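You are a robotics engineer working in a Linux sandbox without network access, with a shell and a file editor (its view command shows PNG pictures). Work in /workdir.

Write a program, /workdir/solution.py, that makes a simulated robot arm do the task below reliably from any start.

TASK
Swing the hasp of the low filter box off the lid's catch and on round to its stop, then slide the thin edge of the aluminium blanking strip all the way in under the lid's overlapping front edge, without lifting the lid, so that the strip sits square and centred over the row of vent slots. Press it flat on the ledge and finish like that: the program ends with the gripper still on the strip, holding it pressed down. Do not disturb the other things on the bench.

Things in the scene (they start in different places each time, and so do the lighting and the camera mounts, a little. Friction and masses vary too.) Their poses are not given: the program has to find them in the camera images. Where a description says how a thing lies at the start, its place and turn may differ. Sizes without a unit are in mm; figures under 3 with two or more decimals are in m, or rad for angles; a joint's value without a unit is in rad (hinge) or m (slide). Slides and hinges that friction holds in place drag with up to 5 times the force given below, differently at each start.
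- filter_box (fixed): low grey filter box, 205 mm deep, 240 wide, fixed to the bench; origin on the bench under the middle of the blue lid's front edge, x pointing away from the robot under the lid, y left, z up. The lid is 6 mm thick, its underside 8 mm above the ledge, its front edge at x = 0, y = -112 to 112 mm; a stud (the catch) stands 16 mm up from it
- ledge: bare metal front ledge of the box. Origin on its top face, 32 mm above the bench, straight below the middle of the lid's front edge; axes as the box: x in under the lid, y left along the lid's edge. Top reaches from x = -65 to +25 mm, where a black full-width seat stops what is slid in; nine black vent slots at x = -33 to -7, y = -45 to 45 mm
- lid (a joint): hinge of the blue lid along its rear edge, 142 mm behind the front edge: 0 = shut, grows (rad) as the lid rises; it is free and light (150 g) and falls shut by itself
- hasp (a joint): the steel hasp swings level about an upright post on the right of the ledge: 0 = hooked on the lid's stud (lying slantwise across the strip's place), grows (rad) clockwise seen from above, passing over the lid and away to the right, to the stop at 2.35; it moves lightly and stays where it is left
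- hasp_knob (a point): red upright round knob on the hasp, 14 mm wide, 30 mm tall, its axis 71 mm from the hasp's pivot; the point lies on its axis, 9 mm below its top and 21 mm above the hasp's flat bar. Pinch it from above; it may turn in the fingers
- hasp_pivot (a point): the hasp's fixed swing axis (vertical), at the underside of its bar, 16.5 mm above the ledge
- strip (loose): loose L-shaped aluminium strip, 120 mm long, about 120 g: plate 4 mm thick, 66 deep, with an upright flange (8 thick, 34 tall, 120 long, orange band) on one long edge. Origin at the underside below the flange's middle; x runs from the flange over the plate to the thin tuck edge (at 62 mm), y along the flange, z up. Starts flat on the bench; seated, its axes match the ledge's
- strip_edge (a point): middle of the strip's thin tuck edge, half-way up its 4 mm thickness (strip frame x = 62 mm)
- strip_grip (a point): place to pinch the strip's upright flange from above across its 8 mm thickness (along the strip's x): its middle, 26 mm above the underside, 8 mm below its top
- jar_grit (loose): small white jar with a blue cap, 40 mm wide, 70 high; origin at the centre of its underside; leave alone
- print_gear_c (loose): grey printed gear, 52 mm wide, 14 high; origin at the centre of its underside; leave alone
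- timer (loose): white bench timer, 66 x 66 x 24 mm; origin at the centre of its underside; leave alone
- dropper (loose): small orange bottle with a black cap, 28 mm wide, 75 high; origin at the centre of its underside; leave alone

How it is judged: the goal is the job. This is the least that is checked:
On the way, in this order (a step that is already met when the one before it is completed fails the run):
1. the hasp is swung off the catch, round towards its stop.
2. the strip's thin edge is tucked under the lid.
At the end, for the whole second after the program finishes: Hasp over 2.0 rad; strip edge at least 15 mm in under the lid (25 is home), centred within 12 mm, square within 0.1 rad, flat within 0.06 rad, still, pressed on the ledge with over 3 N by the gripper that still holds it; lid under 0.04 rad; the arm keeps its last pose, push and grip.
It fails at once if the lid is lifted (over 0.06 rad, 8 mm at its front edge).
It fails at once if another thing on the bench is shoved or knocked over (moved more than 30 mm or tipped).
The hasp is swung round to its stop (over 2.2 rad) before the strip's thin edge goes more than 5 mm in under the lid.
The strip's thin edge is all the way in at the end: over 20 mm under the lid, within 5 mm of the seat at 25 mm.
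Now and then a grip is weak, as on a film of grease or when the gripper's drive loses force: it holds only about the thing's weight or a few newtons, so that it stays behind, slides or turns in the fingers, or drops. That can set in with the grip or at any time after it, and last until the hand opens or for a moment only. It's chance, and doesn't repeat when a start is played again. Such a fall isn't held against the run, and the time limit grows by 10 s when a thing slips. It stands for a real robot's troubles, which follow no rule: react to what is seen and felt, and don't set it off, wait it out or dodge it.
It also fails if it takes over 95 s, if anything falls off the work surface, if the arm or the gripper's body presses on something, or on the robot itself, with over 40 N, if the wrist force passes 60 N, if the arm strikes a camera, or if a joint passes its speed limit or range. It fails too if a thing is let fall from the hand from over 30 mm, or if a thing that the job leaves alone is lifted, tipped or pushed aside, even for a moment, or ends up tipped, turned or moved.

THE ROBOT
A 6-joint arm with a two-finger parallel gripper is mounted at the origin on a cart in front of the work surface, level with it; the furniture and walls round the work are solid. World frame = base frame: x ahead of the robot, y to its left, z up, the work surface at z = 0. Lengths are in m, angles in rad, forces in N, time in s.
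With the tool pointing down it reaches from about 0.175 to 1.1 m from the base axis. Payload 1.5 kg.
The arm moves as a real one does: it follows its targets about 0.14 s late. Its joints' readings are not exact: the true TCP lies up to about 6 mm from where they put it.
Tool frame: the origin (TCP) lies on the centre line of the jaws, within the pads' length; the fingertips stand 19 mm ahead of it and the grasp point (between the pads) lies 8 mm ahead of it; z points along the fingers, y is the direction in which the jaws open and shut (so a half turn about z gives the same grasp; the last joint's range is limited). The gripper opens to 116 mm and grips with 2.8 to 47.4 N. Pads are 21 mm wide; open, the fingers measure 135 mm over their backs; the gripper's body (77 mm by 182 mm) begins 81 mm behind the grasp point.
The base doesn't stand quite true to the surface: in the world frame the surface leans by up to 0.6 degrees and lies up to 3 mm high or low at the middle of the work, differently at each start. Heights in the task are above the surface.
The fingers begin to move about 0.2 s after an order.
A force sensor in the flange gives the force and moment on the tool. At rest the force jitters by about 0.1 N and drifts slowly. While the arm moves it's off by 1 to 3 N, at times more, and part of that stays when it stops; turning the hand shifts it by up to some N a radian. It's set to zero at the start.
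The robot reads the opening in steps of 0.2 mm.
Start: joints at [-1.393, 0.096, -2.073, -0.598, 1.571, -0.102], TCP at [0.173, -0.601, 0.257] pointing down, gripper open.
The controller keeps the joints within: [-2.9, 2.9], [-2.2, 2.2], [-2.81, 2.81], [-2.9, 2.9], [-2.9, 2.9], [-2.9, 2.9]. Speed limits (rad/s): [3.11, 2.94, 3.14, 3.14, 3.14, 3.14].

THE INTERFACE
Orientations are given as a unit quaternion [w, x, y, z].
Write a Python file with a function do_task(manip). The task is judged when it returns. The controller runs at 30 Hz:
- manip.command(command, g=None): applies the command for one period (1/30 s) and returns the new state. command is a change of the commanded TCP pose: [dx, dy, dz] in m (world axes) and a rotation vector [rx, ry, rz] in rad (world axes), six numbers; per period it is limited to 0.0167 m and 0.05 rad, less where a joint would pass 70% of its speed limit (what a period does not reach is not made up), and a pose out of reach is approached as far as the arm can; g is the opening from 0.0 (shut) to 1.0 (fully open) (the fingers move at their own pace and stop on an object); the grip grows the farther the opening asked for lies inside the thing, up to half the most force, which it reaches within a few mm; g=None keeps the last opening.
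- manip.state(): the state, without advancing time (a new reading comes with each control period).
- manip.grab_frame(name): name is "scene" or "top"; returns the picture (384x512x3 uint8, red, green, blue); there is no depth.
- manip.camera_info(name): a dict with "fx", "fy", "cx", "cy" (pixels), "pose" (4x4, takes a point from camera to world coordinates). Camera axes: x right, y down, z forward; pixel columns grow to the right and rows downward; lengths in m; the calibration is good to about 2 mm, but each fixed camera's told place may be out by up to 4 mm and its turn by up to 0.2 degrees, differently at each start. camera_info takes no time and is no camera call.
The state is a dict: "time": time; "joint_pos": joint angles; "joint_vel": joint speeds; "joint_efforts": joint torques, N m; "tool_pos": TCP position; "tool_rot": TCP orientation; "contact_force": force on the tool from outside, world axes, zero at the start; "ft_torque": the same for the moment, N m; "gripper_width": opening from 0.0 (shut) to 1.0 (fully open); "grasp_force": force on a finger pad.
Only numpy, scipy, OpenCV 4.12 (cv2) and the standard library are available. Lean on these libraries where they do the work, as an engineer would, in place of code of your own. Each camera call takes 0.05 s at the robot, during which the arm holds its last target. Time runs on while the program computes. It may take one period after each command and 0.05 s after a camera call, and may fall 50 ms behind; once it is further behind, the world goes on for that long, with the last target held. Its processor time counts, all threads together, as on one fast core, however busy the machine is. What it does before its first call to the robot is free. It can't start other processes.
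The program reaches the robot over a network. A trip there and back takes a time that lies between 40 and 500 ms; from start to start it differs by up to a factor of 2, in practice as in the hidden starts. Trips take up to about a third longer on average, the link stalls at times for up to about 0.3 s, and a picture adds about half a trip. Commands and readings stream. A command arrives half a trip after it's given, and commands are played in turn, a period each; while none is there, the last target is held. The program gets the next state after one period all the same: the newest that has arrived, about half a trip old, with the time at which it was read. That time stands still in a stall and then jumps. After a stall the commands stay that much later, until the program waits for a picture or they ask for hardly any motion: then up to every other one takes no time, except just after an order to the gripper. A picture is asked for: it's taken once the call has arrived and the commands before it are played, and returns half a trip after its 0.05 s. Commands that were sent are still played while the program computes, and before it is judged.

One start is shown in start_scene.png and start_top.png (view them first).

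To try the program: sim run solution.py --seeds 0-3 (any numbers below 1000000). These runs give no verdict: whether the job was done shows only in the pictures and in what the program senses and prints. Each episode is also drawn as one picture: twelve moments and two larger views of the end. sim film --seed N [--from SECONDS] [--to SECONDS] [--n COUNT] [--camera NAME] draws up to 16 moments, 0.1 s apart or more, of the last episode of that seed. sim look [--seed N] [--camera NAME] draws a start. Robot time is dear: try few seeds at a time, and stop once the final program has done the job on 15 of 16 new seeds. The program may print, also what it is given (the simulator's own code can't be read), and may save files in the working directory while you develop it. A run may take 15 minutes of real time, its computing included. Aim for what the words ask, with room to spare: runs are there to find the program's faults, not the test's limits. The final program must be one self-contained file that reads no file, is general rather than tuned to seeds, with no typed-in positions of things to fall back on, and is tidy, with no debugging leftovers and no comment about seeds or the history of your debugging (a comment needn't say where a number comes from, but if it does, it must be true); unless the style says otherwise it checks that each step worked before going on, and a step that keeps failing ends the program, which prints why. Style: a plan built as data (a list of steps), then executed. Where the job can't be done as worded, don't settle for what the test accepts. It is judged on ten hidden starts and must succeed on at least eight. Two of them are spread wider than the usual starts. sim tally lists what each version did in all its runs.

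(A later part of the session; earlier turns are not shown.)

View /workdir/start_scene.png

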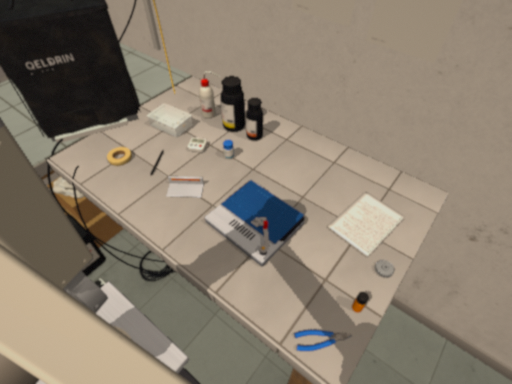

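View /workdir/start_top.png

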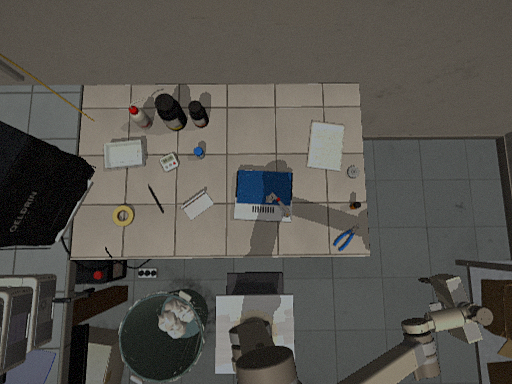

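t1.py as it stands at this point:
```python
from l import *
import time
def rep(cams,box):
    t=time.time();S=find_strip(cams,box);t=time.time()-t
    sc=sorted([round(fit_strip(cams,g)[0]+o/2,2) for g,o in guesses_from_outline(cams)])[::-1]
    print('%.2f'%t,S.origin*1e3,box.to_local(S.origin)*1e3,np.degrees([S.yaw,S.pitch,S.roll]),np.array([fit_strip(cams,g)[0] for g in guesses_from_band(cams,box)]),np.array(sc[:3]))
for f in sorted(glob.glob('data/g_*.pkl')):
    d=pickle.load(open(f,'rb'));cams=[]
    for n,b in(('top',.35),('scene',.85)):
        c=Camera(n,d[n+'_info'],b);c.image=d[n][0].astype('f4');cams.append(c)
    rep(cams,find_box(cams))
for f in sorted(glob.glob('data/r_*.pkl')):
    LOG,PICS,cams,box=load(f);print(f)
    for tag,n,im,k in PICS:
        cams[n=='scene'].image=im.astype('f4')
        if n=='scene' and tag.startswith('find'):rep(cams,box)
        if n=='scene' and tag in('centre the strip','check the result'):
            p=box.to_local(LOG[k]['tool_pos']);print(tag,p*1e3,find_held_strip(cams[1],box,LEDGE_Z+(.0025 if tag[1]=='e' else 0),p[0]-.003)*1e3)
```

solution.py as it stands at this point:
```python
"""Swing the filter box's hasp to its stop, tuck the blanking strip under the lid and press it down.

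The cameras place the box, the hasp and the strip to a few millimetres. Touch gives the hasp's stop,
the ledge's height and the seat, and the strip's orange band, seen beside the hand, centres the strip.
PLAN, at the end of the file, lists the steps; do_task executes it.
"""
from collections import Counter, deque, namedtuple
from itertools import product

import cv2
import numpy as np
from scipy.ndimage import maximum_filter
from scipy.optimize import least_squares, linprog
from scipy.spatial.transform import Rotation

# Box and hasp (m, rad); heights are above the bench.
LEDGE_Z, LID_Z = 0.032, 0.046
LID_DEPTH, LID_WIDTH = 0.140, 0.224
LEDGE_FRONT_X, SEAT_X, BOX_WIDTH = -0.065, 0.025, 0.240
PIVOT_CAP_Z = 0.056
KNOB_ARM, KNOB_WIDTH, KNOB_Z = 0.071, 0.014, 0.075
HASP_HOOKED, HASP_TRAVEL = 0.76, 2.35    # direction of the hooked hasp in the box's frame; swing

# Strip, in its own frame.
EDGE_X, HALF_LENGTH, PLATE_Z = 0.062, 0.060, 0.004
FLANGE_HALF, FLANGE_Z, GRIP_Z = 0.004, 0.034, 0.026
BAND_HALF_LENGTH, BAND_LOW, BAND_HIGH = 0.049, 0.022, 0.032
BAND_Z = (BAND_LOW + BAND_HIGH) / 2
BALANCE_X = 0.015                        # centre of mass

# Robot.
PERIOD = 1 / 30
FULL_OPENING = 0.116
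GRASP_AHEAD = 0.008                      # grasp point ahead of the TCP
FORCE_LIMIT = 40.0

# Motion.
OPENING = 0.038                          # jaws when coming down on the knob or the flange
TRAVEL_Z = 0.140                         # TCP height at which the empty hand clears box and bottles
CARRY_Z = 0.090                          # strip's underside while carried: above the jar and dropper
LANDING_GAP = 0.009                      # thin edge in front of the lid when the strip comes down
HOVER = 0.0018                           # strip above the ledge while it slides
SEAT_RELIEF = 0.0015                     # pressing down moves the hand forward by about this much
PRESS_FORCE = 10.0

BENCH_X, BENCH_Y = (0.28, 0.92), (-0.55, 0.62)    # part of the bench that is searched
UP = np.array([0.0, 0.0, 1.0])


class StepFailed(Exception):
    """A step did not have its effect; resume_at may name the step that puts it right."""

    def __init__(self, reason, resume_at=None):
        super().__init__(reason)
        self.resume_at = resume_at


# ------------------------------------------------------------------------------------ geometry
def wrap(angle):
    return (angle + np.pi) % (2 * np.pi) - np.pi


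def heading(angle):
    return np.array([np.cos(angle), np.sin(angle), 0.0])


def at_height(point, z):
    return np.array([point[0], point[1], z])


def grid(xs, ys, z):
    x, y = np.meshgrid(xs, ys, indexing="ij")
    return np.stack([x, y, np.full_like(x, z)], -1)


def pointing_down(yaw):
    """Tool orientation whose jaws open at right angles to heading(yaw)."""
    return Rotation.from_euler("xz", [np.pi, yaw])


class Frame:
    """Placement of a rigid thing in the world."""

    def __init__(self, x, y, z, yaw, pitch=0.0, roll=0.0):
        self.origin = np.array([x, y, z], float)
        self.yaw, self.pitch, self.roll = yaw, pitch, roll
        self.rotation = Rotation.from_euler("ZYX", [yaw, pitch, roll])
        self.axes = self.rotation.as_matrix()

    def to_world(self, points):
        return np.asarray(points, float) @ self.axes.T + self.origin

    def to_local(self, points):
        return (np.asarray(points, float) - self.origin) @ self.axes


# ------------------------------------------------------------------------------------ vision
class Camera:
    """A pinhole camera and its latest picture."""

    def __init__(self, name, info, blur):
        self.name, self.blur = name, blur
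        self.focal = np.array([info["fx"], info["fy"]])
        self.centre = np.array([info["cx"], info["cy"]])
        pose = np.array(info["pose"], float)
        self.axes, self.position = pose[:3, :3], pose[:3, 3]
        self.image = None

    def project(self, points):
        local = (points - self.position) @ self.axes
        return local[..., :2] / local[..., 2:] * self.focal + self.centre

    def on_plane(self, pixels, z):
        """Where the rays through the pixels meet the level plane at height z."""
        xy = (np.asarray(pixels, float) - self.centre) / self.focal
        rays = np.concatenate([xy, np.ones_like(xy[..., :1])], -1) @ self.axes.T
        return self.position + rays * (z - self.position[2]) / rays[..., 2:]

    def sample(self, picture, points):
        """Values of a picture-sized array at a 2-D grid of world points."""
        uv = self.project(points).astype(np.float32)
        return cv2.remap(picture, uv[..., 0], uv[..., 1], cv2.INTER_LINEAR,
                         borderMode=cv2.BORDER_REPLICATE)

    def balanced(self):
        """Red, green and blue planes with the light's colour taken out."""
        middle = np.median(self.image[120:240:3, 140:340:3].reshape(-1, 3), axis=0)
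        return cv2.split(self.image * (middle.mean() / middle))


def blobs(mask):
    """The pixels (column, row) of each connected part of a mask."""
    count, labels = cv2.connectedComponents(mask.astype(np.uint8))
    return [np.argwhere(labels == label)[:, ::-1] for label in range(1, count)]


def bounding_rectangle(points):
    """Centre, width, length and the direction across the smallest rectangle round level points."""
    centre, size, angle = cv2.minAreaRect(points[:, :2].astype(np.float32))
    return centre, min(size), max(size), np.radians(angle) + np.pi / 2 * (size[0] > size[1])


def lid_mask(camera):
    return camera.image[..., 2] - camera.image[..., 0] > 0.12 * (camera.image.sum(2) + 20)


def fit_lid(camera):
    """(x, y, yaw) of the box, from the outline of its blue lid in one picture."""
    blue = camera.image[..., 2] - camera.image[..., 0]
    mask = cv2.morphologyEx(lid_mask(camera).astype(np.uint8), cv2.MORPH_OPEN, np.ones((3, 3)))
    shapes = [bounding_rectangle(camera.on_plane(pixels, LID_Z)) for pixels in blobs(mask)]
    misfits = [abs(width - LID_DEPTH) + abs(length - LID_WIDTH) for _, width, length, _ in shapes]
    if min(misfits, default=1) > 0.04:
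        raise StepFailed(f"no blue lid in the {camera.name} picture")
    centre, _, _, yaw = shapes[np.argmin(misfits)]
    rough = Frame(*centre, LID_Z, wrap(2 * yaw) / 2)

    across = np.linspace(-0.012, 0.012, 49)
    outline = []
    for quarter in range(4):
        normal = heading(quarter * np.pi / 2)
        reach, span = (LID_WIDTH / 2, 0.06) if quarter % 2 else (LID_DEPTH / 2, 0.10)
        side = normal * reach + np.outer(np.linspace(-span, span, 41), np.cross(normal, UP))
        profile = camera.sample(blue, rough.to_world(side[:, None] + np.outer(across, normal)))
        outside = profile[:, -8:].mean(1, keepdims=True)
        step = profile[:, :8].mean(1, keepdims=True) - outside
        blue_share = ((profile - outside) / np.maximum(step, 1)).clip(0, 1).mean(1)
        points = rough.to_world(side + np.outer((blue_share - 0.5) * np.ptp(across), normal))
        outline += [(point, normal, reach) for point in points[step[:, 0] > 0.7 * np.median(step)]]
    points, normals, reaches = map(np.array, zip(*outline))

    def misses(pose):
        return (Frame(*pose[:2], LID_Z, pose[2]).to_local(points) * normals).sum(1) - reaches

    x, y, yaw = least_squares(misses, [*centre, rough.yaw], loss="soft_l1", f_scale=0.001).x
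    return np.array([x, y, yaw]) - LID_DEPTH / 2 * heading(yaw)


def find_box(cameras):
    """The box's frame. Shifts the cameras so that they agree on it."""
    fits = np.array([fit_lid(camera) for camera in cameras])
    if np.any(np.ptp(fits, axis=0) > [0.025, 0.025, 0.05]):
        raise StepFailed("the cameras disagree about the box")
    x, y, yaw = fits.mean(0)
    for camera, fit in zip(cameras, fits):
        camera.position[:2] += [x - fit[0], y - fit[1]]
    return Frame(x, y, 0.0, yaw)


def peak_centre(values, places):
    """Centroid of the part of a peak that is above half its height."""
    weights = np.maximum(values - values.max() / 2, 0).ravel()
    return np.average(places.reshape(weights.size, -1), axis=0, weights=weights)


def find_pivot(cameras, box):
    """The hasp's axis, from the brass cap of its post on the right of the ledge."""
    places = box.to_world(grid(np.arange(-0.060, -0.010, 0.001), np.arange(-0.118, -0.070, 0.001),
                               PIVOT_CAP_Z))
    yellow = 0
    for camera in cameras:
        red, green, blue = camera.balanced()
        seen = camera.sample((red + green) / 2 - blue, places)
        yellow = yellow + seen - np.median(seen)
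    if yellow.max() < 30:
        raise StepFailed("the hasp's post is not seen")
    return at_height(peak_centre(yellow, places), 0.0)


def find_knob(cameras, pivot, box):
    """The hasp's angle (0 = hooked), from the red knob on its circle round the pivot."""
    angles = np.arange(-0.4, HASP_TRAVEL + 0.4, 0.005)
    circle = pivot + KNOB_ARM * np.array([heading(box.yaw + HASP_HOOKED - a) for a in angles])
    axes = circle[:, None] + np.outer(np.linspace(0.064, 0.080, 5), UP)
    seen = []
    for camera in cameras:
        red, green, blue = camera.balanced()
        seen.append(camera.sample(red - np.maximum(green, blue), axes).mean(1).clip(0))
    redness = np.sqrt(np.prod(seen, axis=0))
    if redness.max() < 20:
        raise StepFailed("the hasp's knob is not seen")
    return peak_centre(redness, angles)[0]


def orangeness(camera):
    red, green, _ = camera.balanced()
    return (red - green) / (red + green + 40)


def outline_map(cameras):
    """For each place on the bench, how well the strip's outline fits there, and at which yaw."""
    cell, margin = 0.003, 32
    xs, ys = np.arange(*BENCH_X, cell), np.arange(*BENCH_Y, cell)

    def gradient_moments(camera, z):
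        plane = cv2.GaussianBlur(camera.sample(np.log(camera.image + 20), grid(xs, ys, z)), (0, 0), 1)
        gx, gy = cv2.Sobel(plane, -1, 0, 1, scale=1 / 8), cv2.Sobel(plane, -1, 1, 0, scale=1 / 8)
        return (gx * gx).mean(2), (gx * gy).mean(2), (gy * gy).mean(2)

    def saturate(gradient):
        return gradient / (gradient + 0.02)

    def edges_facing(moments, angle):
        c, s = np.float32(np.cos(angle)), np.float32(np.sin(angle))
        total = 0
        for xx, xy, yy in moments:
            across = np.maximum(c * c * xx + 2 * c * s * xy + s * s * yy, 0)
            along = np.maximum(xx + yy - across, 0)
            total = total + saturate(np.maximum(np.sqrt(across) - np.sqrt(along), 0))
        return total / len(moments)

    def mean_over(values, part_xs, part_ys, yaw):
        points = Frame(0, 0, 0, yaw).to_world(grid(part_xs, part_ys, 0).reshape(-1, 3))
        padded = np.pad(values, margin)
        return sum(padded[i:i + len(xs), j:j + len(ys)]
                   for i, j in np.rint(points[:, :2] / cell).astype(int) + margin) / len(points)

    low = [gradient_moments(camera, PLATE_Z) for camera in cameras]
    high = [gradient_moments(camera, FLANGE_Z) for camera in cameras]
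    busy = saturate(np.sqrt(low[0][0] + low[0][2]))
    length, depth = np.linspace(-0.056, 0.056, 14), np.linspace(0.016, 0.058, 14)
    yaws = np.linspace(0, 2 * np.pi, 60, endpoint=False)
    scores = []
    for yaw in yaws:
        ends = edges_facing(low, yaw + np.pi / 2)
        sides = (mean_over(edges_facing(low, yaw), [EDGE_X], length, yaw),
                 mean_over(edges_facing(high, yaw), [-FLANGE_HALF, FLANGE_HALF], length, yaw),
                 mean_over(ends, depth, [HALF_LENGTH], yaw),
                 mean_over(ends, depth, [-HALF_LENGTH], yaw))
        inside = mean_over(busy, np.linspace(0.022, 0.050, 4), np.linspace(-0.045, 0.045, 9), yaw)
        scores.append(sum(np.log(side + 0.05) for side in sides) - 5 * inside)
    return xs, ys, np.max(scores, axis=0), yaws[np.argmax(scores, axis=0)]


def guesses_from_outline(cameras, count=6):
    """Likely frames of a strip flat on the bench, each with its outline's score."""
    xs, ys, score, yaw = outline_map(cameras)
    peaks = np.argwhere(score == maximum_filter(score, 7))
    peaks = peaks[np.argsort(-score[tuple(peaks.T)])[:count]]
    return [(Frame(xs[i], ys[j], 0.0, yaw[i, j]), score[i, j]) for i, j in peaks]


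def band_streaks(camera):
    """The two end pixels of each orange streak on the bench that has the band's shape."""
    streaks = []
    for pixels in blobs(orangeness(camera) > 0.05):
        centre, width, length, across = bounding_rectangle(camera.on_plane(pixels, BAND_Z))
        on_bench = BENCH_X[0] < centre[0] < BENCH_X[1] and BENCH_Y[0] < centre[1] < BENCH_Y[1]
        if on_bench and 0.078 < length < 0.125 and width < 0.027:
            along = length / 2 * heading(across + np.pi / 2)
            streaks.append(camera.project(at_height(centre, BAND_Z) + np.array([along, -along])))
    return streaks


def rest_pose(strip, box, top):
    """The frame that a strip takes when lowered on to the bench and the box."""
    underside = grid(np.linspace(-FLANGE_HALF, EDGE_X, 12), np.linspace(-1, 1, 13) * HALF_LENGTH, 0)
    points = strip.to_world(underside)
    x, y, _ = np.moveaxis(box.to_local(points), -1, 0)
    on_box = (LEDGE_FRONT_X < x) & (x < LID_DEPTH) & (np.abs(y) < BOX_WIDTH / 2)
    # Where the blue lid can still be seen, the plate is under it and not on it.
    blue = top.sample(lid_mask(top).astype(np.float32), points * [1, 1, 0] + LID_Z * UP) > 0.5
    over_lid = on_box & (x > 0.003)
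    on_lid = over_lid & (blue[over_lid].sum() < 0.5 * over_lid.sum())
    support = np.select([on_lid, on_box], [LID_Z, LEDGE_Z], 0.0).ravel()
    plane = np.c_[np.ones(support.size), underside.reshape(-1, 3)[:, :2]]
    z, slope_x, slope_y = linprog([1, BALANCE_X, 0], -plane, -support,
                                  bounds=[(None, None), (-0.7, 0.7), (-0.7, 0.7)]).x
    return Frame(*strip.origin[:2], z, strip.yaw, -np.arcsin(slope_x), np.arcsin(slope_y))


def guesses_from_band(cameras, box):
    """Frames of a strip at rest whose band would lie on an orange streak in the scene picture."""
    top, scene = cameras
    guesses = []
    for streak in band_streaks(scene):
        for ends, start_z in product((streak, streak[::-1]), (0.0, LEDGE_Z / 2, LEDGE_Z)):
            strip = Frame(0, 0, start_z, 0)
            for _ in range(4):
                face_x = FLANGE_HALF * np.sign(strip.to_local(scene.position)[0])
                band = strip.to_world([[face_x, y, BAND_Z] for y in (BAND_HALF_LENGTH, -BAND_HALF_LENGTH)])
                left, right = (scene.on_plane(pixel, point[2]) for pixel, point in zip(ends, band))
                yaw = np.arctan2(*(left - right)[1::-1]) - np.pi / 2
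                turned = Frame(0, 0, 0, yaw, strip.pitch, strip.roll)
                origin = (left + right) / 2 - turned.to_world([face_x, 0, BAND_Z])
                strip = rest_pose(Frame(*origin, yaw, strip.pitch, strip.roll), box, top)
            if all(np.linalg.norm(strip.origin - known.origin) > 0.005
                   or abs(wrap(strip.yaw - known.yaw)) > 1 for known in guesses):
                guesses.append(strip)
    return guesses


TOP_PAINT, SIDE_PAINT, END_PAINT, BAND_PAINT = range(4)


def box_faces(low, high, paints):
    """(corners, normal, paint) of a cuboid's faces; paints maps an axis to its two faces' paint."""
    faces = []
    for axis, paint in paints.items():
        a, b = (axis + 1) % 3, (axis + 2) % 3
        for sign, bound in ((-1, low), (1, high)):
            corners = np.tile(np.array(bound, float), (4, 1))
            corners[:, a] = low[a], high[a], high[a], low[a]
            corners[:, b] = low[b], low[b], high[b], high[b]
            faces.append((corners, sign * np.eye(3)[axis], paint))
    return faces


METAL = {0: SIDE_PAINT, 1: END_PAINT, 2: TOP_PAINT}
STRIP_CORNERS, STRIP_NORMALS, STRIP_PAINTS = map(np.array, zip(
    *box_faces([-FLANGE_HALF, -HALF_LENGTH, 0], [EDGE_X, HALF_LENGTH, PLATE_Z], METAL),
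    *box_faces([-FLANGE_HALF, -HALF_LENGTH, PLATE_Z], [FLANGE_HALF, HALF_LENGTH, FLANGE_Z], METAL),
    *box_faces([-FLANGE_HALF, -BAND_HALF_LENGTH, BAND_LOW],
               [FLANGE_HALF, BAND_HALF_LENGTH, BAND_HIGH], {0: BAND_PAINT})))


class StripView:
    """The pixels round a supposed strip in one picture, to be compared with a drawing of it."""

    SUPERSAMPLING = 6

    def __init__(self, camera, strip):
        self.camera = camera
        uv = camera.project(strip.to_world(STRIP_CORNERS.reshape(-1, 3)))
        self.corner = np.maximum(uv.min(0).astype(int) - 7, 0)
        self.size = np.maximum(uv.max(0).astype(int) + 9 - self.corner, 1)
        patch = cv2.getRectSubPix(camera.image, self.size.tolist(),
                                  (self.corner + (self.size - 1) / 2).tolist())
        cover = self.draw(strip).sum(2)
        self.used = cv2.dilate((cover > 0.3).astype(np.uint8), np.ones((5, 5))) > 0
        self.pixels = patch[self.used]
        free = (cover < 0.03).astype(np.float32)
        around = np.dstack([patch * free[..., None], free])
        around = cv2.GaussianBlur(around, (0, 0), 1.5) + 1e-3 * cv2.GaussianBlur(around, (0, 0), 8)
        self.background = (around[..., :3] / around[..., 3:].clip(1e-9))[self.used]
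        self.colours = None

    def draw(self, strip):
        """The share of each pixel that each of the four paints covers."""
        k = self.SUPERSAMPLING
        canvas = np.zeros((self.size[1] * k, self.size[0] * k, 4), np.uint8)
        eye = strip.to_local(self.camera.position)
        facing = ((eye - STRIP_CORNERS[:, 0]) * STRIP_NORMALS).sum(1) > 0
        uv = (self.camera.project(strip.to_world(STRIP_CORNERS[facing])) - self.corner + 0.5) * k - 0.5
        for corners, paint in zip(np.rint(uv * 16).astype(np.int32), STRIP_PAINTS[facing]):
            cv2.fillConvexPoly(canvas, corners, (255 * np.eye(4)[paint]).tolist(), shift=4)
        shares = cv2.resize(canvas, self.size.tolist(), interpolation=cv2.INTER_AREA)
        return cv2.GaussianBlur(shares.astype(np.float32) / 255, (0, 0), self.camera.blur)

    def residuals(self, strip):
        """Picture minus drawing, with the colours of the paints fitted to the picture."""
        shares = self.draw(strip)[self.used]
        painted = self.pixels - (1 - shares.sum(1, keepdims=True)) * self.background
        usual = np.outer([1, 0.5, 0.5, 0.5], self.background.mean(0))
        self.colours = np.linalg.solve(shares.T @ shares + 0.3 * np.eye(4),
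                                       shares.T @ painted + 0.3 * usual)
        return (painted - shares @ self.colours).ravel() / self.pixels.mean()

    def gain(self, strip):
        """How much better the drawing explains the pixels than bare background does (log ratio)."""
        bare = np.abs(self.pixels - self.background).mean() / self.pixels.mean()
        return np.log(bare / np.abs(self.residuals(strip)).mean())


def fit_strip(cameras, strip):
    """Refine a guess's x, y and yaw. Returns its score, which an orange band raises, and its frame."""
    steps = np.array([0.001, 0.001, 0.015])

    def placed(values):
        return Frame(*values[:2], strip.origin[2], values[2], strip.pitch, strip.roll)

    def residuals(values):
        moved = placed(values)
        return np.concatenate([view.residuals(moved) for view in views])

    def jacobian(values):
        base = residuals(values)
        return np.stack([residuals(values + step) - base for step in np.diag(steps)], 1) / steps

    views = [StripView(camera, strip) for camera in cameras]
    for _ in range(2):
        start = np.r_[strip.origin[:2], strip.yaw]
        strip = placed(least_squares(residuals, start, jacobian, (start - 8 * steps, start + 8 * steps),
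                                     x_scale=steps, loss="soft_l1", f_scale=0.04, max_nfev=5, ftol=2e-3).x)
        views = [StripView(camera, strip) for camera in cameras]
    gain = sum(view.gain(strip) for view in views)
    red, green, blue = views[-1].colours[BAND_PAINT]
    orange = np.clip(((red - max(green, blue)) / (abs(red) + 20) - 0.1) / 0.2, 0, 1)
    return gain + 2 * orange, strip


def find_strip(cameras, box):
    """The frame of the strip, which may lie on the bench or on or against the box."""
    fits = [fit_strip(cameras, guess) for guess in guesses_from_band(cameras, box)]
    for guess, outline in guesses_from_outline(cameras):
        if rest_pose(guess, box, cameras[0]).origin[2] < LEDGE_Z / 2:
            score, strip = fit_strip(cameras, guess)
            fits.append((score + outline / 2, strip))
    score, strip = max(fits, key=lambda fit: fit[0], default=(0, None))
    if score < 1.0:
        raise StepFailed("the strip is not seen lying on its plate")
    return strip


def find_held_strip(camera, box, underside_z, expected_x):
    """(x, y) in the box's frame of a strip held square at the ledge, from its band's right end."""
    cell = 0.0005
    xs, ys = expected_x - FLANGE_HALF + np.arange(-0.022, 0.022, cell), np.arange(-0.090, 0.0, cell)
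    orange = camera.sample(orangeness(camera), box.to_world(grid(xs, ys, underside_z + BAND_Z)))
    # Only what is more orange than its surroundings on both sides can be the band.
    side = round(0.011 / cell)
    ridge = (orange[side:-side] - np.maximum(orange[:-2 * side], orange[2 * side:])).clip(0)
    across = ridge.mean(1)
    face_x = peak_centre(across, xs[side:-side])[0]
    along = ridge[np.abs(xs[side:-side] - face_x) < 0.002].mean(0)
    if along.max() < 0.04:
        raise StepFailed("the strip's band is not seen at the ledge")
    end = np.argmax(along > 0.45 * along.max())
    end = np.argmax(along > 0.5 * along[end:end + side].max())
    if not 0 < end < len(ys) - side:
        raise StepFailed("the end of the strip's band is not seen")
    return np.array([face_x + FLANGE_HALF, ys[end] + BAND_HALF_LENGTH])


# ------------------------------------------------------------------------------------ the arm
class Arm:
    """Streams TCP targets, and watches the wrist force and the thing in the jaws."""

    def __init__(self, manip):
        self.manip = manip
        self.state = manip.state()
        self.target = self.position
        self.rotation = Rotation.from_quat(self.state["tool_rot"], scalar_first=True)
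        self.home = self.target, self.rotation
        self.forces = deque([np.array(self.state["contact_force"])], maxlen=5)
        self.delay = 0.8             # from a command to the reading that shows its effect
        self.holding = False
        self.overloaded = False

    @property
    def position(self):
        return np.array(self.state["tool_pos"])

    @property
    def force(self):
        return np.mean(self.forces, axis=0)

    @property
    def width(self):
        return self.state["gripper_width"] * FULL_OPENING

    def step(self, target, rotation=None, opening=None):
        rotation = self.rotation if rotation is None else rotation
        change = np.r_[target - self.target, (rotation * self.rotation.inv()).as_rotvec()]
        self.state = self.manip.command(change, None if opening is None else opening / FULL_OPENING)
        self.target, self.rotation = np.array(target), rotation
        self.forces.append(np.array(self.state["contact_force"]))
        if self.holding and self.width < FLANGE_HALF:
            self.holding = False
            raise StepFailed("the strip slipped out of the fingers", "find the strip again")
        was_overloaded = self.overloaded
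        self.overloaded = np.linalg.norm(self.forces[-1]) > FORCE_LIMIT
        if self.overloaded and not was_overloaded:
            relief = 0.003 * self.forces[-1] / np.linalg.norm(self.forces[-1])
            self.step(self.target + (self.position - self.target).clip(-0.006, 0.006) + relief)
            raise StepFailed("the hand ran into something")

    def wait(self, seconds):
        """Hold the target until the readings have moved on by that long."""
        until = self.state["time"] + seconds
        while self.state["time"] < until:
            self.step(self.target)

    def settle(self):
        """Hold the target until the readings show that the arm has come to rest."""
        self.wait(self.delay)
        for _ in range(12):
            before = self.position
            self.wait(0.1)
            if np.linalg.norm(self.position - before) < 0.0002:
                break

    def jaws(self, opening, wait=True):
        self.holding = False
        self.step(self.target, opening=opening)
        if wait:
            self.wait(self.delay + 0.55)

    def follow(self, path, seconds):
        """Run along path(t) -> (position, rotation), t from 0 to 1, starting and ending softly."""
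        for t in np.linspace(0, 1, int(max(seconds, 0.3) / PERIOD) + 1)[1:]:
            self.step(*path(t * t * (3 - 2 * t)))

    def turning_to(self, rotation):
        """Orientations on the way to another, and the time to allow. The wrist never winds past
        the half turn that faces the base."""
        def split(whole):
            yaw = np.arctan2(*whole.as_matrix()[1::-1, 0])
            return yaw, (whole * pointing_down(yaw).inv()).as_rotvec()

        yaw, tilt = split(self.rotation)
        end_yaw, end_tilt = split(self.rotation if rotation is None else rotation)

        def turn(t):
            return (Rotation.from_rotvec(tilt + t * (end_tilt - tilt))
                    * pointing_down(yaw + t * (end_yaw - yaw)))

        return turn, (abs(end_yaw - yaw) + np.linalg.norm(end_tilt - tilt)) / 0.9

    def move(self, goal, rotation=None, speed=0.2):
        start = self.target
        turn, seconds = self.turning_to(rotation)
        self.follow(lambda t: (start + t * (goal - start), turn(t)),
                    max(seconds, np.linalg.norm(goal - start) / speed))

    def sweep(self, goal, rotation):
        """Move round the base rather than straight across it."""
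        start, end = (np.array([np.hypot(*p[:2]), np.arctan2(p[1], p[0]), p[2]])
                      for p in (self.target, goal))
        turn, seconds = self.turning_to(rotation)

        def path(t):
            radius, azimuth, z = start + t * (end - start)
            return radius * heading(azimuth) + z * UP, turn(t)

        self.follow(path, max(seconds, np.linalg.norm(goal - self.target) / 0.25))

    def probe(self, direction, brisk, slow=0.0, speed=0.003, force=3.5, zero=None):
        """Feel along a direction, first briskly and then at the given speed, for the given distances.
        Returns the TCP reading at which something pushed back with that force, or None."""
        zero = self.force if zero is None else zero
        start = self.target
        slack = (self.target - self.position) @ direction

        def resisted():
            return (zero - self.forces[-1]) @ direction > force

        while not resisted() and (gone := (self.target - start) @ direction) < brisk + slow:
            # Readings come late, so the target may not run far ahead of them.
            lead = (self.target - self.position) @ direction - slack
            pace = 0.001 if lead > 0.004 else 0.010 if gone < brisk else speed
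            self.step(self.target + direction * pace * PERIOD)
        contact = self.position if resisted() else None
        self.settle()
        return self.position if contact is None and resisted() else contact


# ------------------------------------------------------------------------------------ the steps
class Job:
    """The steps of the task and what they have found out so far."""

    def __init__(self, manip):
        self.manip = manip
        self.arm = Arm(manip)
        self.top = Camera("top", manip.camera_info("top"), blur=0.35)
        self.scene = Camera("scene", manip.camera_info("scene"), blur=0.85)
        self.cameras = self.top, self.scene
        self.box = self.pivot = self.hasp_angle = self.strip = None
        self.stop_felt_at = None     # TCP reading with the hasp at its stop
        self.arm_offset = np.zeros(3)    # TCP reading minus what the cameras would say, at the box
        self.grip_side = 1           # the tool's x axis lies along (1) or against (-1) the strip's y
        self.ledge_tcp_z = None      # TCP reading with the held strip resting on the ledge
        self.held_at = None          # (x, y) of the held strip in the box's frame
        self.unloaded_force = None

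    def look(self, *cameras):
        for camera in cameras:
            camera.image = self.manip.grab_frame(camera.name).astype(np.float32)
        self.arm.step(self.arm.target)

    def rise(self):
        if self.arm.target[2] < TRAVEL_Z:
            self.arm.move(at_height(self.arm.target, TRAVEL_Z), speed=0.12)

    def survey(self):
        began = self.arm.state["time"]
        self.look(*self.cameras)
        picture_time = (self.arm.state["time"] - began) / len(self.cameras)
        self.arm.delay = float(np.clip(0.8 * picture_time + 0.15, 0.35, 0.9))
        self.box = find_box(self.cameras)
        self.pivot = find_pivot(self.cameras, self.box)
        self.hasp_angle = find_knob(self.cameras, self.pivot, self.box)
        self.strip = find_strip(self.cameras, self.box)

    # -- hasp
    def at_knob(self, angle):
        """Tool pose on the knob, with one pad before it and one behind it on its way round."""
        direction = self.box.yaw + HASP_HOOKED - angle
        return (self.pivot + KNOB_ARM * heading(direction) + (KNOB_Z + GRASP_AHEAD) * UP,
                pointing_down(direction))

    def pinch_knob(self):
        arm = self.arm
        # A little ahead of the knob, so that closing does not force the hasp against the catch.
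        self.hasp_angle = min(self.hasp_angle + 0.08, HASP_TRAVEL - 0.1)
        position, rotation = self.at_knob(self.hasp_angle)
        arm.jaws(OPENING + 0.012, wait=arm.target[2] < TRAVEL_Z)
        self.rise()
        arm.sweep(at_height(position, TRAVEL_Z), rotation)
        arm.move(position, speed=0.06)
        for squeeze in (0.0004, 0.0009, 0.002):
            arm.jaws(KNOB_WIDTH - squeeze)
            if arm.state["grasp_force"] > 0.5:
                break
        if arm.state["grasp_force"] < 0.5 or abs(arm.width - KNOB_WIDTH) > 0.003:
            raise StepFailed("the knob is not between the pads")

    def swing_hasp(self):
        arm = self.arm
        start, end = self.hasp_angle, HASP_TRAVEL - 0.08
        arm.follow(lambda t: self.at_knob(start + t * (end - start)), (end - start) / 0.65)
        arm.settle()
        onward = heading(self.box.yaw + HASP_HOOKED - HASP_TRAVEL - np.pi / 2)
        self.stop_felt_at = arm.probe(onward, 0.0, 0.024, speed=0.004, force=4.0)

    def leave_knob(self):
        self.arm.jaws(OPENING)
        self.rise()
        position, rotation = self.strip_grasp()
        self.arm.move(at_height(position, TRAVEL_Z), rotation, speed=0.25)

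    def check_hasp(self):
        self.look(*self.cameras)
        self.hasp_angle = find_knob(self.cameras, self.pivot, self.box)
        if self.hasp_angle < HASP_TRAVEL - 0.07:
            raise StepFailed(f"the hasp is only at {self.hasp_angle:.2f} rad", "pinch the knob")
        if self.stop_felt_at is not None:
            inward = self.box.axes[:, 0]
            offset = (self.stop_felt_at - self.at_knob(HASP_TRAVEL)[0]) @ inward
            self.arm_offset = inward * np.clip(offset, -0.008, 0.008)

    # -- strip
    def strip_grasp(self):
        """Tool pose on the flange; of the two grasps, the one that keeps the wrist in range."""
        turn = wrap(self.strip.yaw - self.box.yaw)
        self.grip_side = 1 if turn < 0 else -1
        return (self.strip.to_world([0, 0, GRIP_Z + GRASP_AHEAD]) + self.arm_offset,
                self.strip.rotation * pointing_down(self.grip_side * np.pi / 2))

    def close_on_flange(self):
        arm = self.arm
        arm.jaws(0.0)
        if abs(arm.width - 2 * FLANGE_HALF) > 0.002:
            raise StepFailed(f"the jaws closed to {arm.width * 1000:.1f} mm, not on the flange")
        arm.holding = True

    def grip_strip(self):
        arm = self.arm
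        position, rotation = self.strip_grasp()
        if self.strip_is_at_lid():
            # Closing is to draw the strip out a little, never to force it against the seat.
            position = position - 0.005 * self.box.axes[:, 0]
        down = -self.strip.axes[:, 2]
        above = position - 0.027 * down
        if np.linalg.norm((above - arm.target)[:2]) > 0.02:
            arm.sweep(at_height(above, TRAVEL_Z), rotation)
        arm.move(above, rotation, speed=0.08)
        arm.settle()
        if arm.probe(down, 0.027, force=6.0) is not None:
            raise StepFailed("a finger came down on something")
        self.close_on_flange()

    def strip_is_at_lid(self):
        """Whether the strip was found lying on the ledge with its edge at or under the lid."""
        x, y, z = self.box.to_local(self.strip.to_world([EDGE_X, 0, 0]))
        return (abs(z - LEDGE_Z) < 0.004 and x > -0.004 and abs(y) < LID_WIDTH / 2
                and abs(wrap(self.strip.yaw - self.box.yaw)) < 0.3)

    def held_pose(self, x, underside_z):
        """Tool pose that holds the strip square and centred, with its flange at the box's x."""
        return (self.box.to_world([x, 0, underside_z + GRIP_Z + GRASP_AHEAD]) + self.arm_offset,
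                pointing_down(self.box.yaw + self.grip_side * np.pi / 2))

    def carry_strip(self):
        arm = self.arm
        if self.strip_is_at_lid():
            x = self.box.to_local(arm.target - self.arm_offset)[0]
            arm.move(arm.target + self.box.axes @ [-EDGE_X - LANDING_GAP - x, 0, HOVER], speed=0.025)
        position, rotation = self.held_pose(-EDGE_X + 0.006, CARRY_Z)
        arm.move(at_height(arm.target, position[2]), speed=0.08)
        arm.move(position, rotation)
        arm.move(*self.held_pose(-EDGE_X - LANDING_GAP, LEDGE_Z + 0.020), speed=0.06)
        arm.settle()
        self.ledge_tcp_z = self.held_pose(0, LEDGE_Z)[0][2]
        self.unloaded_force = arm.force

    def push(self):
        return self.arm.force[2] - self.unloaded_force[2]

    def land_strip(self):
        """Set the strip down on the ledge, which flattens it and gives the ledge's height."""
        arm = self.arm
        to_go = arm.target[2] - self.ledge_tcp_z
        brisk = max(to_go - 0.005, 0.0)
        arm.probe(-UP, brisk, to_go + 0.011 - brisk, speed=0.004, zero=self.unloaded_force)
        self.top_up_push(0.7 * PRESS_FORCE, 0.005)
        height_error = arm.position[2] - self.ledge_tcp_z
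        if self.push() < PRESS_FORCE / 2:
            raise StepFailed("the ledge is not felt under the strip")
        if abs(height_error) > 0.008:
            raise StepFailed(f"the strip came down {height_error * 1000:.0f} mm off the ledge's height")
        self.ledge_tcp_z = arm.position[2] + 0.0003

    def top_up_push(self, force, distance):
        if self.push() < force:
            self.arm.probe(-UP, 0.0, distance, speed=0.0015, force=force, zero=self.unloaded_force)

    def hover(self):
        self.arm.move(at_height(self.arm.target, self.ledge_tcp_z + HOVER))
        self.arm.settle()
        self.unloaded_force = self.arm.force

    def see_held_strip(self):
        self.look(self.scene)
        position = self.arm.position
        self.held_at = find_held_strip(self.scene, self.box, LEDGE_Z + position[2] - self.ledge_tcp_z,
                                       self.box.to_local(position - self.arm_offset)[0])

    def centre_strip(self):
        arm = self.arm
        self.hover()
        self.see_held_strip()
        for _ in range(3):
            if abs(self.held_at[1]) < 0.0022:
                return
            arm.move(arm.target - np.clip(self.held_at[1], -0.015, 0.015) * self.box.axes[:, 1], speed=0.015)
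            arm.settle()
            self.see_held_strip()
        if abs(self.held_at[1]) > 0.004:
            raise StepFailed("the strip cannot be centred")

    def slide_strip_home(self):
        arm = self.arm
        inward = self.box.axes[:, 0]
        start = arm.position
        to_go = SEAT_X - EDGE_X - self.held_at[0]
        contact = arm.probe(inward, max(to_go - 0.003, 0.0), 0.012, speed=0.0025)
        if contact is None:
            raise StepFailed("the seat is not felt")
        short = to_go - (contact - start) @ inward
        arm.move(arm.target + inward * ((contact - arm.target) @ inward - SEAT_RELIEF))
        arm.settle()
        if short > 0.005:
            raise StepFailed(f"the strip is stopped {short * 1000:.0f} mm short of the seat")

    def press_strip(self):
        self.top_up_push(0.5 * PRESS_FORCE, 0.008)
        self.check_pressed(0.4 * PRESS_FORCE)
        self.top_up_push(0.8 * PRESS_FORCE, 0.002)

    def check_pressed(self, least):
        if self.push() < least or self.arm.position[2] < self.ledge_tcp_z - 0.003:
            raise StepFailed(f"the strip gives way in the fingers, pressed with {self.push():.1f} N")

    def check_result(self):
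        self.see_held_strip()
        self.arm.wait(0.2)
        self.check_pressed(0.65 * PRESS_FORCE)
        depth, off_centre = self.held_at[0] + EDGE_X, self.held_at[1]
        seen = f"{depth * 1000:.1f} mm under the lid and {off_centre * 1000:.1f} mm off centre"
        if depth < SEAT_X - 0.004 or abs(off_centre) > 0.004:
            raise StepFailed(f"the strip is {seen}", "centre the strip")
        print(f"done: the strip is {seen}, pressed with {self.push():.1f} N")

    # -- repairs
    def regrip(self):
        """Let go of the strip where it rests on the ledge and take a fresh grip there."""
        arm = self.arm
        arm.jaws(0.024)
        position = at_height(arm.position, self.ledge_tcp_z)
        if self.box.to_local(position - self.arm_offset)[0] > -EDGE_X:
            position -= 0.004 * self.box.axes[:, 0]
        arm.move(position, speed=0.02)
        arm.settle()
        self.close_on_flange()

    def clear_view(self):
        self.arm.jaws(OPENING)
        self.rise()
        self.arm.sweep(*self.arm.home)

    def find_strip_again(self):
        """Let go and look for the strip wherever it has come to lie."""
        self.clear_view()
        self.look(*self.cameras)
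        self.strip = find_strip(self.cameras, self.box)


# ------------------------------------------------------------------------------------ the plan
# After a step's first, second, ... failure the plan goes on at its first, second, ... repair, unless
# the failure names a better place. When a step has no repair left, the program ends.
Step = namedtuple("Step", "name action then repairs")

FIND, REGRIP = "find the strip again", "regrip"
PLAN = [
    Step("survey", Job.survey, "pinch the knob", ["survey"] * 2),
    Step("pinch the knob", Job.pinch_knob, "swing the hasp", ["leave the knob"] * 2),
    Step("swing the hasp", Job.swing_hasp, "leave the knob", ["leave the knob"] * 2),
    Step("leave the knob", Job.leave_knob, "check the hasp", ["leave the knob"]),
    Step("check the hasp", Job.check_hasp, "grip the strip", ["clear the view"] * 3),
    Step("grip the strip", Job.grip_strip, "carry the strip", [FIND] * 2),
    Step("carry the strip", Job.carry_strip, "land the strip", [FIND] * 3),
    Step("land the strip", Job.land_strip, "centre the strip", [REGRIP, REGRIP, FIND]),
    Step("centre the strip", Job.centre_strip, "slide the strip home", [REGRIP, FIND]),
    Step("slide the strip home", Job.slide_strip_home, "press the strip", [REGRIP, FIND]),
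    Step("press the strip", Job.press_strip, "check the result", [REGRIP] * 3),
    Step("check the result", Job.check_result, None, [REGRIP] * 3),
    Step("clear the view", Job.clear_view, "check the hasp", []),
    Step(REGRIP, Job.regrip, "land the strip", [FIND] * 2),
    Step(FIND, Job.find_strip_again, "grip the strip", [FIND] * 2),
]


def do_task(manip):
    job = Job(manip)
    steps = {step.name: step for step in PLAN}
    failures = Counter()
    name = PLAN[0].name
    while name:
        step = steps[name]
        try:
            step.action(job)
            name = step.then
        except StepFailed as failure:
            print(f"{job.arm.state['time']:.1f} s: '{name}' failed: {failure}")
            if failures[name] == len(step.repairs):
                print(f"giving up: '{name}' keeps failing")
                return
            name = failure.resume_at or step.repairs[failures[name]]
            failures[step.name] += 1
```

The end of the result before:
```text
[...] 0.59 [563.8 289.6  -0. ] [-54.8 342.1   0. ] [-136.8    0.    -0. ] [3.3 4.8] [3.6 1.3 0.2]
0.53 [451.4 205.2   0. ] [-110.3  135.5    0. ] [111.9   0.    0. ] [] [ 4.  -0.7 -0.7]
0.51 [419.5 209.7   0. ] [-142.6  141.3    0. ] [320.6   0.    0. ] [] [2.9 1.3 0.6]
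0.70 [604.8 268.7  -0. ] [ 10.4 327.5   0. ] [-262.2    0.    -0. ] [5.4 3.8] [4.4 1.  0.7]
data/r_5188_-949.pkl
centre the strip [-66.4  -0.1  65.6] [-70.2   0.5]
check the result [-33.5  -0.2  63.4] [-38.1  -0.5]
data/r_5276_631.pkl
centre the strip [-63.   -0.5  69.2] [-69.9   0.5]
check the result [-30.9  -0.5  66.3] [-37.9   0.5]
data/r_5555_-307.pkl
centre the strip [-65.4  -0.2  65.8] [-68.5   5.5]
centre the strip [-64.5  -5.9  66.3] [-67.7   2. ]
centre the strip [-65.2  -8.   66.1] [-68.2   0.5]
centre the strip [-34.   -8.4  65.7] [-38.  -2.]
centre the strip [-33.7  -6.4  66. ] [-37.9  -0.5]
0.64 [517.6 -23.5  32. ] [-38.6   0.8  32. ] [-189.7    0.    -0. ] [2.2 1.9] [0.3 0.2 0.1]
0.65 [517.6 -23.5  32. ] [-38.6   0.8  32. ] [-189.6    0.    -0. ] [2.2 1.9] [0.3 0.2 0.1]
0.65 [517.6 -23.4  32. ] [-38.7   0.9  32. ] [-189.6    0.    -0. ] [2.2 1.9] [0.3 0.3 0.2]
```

```bash
cd /workdir; cat > e2.py <<'E'
exec(open('ed.py').read())
between("def find_strip(","def find_held_strip",'''def same_place(a, b, distance):
    return np.linalg.norm(a.origin - b.origin) < distance and abs(wrap(a.yaw - b.yaw)) < 0.5


def find_strip(cameras, box, last_yaw=None):
    """The frame of the strip, which may lie on the bench or on or against the box."""
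    by_band = guesses_from_band(cameras, box)
    guesses = [(guess, 0.0) for guess in by_band]
    for guess, outline in guesses_from_outline(cameras):
        if rest_pose(guess, box, cameras[0]).origin[2] < LEDGE_Z / 2:
            confirmed = any(same_place(guess, other, 0.015) for other in by_band)
            guesses.append((guess, outline / 2 + 2.5 * confirmed))
    fits = []
    for guess, prior in guesses:
        score, strip = fit_strip(cameras, guess)
        # On the ledge the plate hardly shows, so the way it last pointed has a say.
        if last_yaw is not None:
            prior += 0.4 * np.cos(strip.yaw - last_yaw)
        fits.append((score + prior, strip))
    score, strip = max(fits, key=lambda fit: fit[0], default=(0, None))
    if score < 1.0:
        raise StepFailed("the strip is not seen lying on its plate")
    return strip


''')
rep('''            if all(np.linalg.norm(strip.origin - known.origin) > 0.005
                   or abs(wrap(strip.yaw - known.yaw)) > 1 for known in guesses):''','''            if not any(same_place(strip, known, 0.005) for known in guesses):''')
rep('''        self.clear_view()
        self.look(*self.cameras)
        self.strip = find_strip(self.cameras, self.box)
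''','''        if self.arm.target[2] < TRAVEL_Z:
            self.last_yaw = yaw_of(self.arm.rotation) - self.grip_side * np.pi / 2
        self.clear_view()
        self.look(*self.cameras)
        self.strip = find_strip(self.cameras, self.box, self.last_yaw)
''')
rep("        self.unloaded_force = None\n","        self.unloaded_force = None   # force reading with the strip hanging free over the ledge\n        self.last_yaw = None         # yaw of the strip when the hand left it\n")
rep("yaw = np.arctan2(*whole.as_matrix()[1::-1, 0])","yaw = yaw_of(whole)")
rep("class Frame:",'''def yaw_of(rotation):
    return np.arctan2(*rotation.as_matrix()[1::-1, 0])


class Frame:''')
open('solution.py','w').write(s)
E
python3 e2.py; OMP_NUM_THREADS=1 python3 t1.py | cut -c1-80 | head -14;cat solution.py devtail.py > dev.py; sim run dev.py --seeds 5-7; sim run dev.py --seeds 2
```

```text
0.74 [587.7 370.5   0. ] [ 97.5 399.3   0. ] [273.6   0.    0. ] [3.7 4.5] [ 3. 
0.61 [554.5 244.5   0. ] [-56.1 348.8   0. ] [31.1  0.   0. ] [5.2 3.6] [4.  0.1
0.59 [543.9 416.9   0. ] [-43.5 351.5   0. ] [266.1   0.    0. ] [3.4 4.8] [3.5 
0.60 [575.9 299.6   0. ] [ 71.3 392.3   0. ] [74.8  0.   0. ] [4.9 3.8] [ 3.3 -0
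0.73 [495.6 373.7   0. ] [-76.7 304.4   0. ] [253.   0.   0.] [3.6 4.8] [ 3.5  1
0.69 [644.  263.8   0. ] [ 38.  305.1   0. ] [108.4   0.    0. ] [4.8 2.8] [3.5 
0.68 [507.1 420.8   0. ] [  9.5 556.8   0. ] [220.1   0.    0. ] [3.3 4.8] [3.5 
0.68 [545.9 314.3   0. ] [-32.9 391.9   0. ] [68.9  0.   0. ] [5.3 4.1] [4.1 0.1
0.71 [528.5 312.    0. ] [ 65.8 280.9   0. ] [86.2  0.   0. ] [5.4 4. ] [4.  0.9
0.66 [579.7 409.6   0. ] [ 91.9 383.7   0. ] [213.5   0.    0. ] [3.7 5.1] [ 4. 
0.67 [564. 289.   0.] [-54.5 341.6   0. ] [223.4   0.    0. ] [3.3 4.8] [3.6 1.3
0.57 [451.4 205.2   0. ] [-110.3  135.5    0. ] [111.9   0.    0. ] [] [ 4.  -0.
0.56 [419.5 209.7   0. ] [-142.6  141.3    0. ] [320.6   0.    0. ] [] [2.9 1.3 
0.72 [604.8 268.8   0. ] [ 10.4 327.6   0. ] [97.9  0.   0. ] [5.4 3.8] [4.4 1. 
seed 5: ran (48.63 s, 0.83 s of it while the program computed)
  peaks (forces smoothed over 0.04 s; joint_speed as a share of its limit): {'wrist_N': 33.51, 'joint_speed': 0.56}
  printed:
    1.0 survey       [-312.  -694.5  256.7] F [ 0.1  0.  -0. ] pk 0 w 115.9 g 0 box [545.   63.7   0. ] -0.09 strip [495.6 373.6   0. ] 4.42 hasp 0.018 delay 0.55
    6.9 pinch the kn [ 18.2 -55.6  84. ] F [-0.5 -1.4  0. ] pk 4 w 13.8 g 8 
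    13.0 swing the ha [ -37.8 -169.3   83.2] F [ 24.7  -2.3 -23.5] pk 34 w 13.8 g 12 
    16.6 leave the kn [-70.9 223.8 142.3] F [-0.4 -0.9 -0.6] pk 34 w 38.0 g 0 
    17.8 check the ha [-76.8 303.8 140.8] F [-0.6 -1.  -0.5] pk 2 w 38.0 g 0 hasp 2.351 off [ 2.  -0.2 -0. ]
    24.6 grip the str [-74.7 303.9  34.7] F [-1.5 -1.6  0.6] pk 4 w 7.9 g 24 
    29.1 carry the st [-68.6  -1.3  86.9] F [ 0.7 -4.7 -1. ] pk 6 w 7.9 g 24 
    34.3 land the str [-67.4  -0.2  63.3] F [-2.8 -4.7 19.4] pk 20 w 7.9 g 24 
    36.2 centre the s [-69.3  -0.4  66. ] F [ 0.8 -4.6 -1.3] pk 20 w 7.9 g 24 held [[-73.5, 1.0]]
    43.5 slide the st [-33.2  -0.5  64.9] F [-7.  -4.   0.8] pk 8 w 7.9 g 24 
    46.1 press the st [-33.4  -0.5  63.5] F [-15.3  -4.6  10.3] pk 19 w 7.9 g 24 
    done: the strip is 24.0 mm under the lid and 0.5 mm off centre, pressed with 11.8 N
    47.0 check the re [-33.4  -0.5  63.5] F [-15.4  -4.6  10.5] pk 19 w 7.9 g 24 held [[-38.0, 0.5]]
    data/r_5450_637.pkl
seed 6: ran (48.53 s, 0.82 s of it while the program computed)
  peaks (forces smoothed over 0.04 s; joint_speed as a share of its limit): {'wrist_N': 27.56, 'joint_speed': 0.6}
  printed:
    0.7 survey       [-274.8 -479.5  256.7] F [-0.  0. -0.] pk 0 w 115.9 g 0 box [ 470.4 -134.8    0. ] -0.05 strip [507.1 420.8   0. ] 3.85 hasp 0.136 delay 0.43
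    5.6 pinch the kn [ 22.6 -63.3  84. ] F [-4.8 -1.2  0.1] pk 6 w 13.8 g 8 
    13.3 swing the ha [ -42.5 -173.1   84.5] F [ 16.3 -16.8  -9.4] pk 25 w 13.8 g 9 
    17.7 leave the kn [  3.9 495.4 141.1] F [-1.2  0.3 -0.7] pk 26 w 38.0 g 0 
    18.6 check the ha [  9.8 555.9 141.1] F [-1.6  0.4 -0.4] pk 2 w 38.0 g 0 hasp 2.352 off [-2.4  0.1  0. ]
    24.5 grip the str [  7.1 556.3  34.8] F [-1.6 -0.   0.4] pk 2 w 7.9 g 24 
    29.7 carry the st [-72.9  -0.5  87. ] F [-3.4 -5.5 -1.1] pk 8 w 7.9 g 24 
    33.9 land the str [-71.6  -1.2  65.1] F [-7.2 -4.  17.4] pk 20 w 7.9 g 24 
    37.3 centre the s [-73.3  -8.5  68. ] F [-3.6 -5.5 -1.4] pk 19 w 7.9 g 24 held [[-74.8, 8.0], [-73.9, -2.0]]
    43.5 slide the st [-37.5  -8.   67. ] F [-11.1  -6.    0.3] pk 13 w 7.9 g 24 
    46.4 press the st [-37.5  -8.   65.1] F [-22.6  -0.2  17.7] pk 30 w 7.9 g 24 
    done: the strip is 23.5 mm under the lid and -1.0 mm off centre, pressed with 19.1 N
    47.0 check the re [-37.6  -8.   65.1] F [-22.6  -0.1  17.6] pk 29 w 7.9 g 24 held [[-38.5, -1.0]]
    data/r_4704_-1348.pkl
seed 7: ran (50.53 s, 0.82 s of it while the program computed)
  peaks (forces smoothed over 0.04 s; joint_speed as a share of its limit): {'wrist_N': 32.89, 'joint_speed': 0.28}
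  printed:
    1.1 survey       [-302.5 -558.4  256.7] F [0. 0. 0.] pk 0 w 115.9 g 0 box [535.1 -78.8   0. ] -0.11 strip [546.6 314.3   0. ] 1.21 hasp 0.048 delay 0.59
    6.5 pinch the kn [ 19.  -58.2  84. ] F [-3.   1.3  0.3] pk 4 w 13.8 g 8 
    13.8 swing the ha [ -39.1 -169.9   83.1] F [ 21.9 -12.3 -16.1] pk 32 w 13.8 g 12 
    17.7 leave the kn [-36.7 290.7 141.7] F [-1.1  0.7 -0.5] pk 34 w 38.0 g 0 
    19.0 check the ha [-32.1 391.6 140.8] F [-1.1  0.5 -0.3] pk 2 w 38.0 g 0 hasp 2.342 off [ 1.4 -0.2 -0. ]
    26.2 grip the str [-30.3 391.7  35. ] F [-1.9  0.8  2.1] pk 4 w 7.9 g 24 
    30.7 carry the st [-69.4  -0.4  86.8] F [ 0.  -0.5 -1.2] pk 4 w 7.9 g 24 
    35.5 land the str [-67.8  -0.8  65.6] F [-3.6 -0.1 19.9] pk 20 w 7.9 g 24 
    37.6 centre the s [-69.8  -0.4  68.3] F [ 0.3 -0.8 -1.5] pk 20 w 7.9 g 24 held [[-74.0, -0.5]]
    45.4 slide the st [-33.7  -0.2  67.1] F [-10.3   0.7   2.9] pk 11 w 7.9 g 24 
    48.0 press the st [-33.9  -0.2  66. ] F [-18.8   2.5  11.6] pk 22 w 8.0 g 24 
    done: the strip is 23.5 mm under the lid and -0.5 mm off centre, pressed with 13.1 N
    48.8 check the re [-33.9  -0.2  66. ] F [-18.9   2.5  11.6] pk 23 w 8.0 g 24 held [[-38.5, -0.5]]
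    data/r_5350_-788.pkl
seed 5 drawn, picture: /workdir/pics/film_22_5.png
seed 6 drawn, picture: /workdir/pics/film_22_6.png
seed 7 drawn, picture: /workdir/pics/film_22_7.png
3 run
seed 2: ran (50.47 s, 0.78 s of it while the program computed)
  peaks (forces smoothed over 0.04 s; joint_speed as a share of its limit): {'wrist_N': 23.91, 'joint_speed': 0.34}
  printed:
    0.9 survey       [-282.7 -625.5  256.7] F [ 0.   0.1 -0. ] pk 0 w 115.9 g 0 box [555.6 -30.7   0. ] -0.17 strip [643.9 263.7   0. ] 1.89 hasp 0.090 delay 0.51
    6.3 pinch the kn [ 21.  -60.3  84. ] F [0.1 4.7 0.5] pk 5 w 13.8 g 8 
    12.9 swing the ha [ -37.8 -171.1   83.5] F [ 17.7 -12.2 -11.3] pk 25 w 13.8 g 10 
    16.7 leave the kn [ 28.9 250.6 142.7] F [-0.7  1.3 -0.3] pk 25 w 38.0 g 0 
    17.8 check the ha [ 38.  304.5 140.8] F [-0.9  1.5 -0.3] pk 2 w 38.0 g 0 hasp 2.349 off [ 2.1 -0.4 -0. ]
    24.1 grip the str [ 40.3 304.5  34.6] F [-1.   1.6  1.4] pk 3 w 7.9 g 24 
    28.9 carry the st [-68.6  -0.5  86.8] F [-0.  -0.8 -1.2] pk 4 w 7.9 g 24 
    33.6 land the str [-67.8  -0.5  63.1] F [-3.2 -0.2 14.5] pk 15 w 7.9 g 24 
    37.4 centre the s [-68.3  -5.5  66.2] F [-0.5 -0.4 -1.3] pk 15 w 7.9 g 24 held [[-72.3, 5.0], [-71.4, 0.0]]
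    45.4 slide the st [-33.5  -5.3  64.8] F [-7.7  0.6  0.2] pk 8 w 7.9 g 24 
    48.1 press the st [-33.6  -5.3  63.4] F [-15.    0.3   8.8] pk 18 w 7.9 g 24 
    done: the strip is 25.1 mm under the lid and 0.0 mm off centre, pressed with 10.7 N
    48.9 check the re [-33.6  -5.3  63.4] F [-14.9   0.2   8.9] pk 18 w 7.9 g 24 held [[-36.9, 0.0]]
    data/r_5555_-307.pkl
seed 2 drawn, picture: /workdir/pics/film_23_2.png
1 run
```

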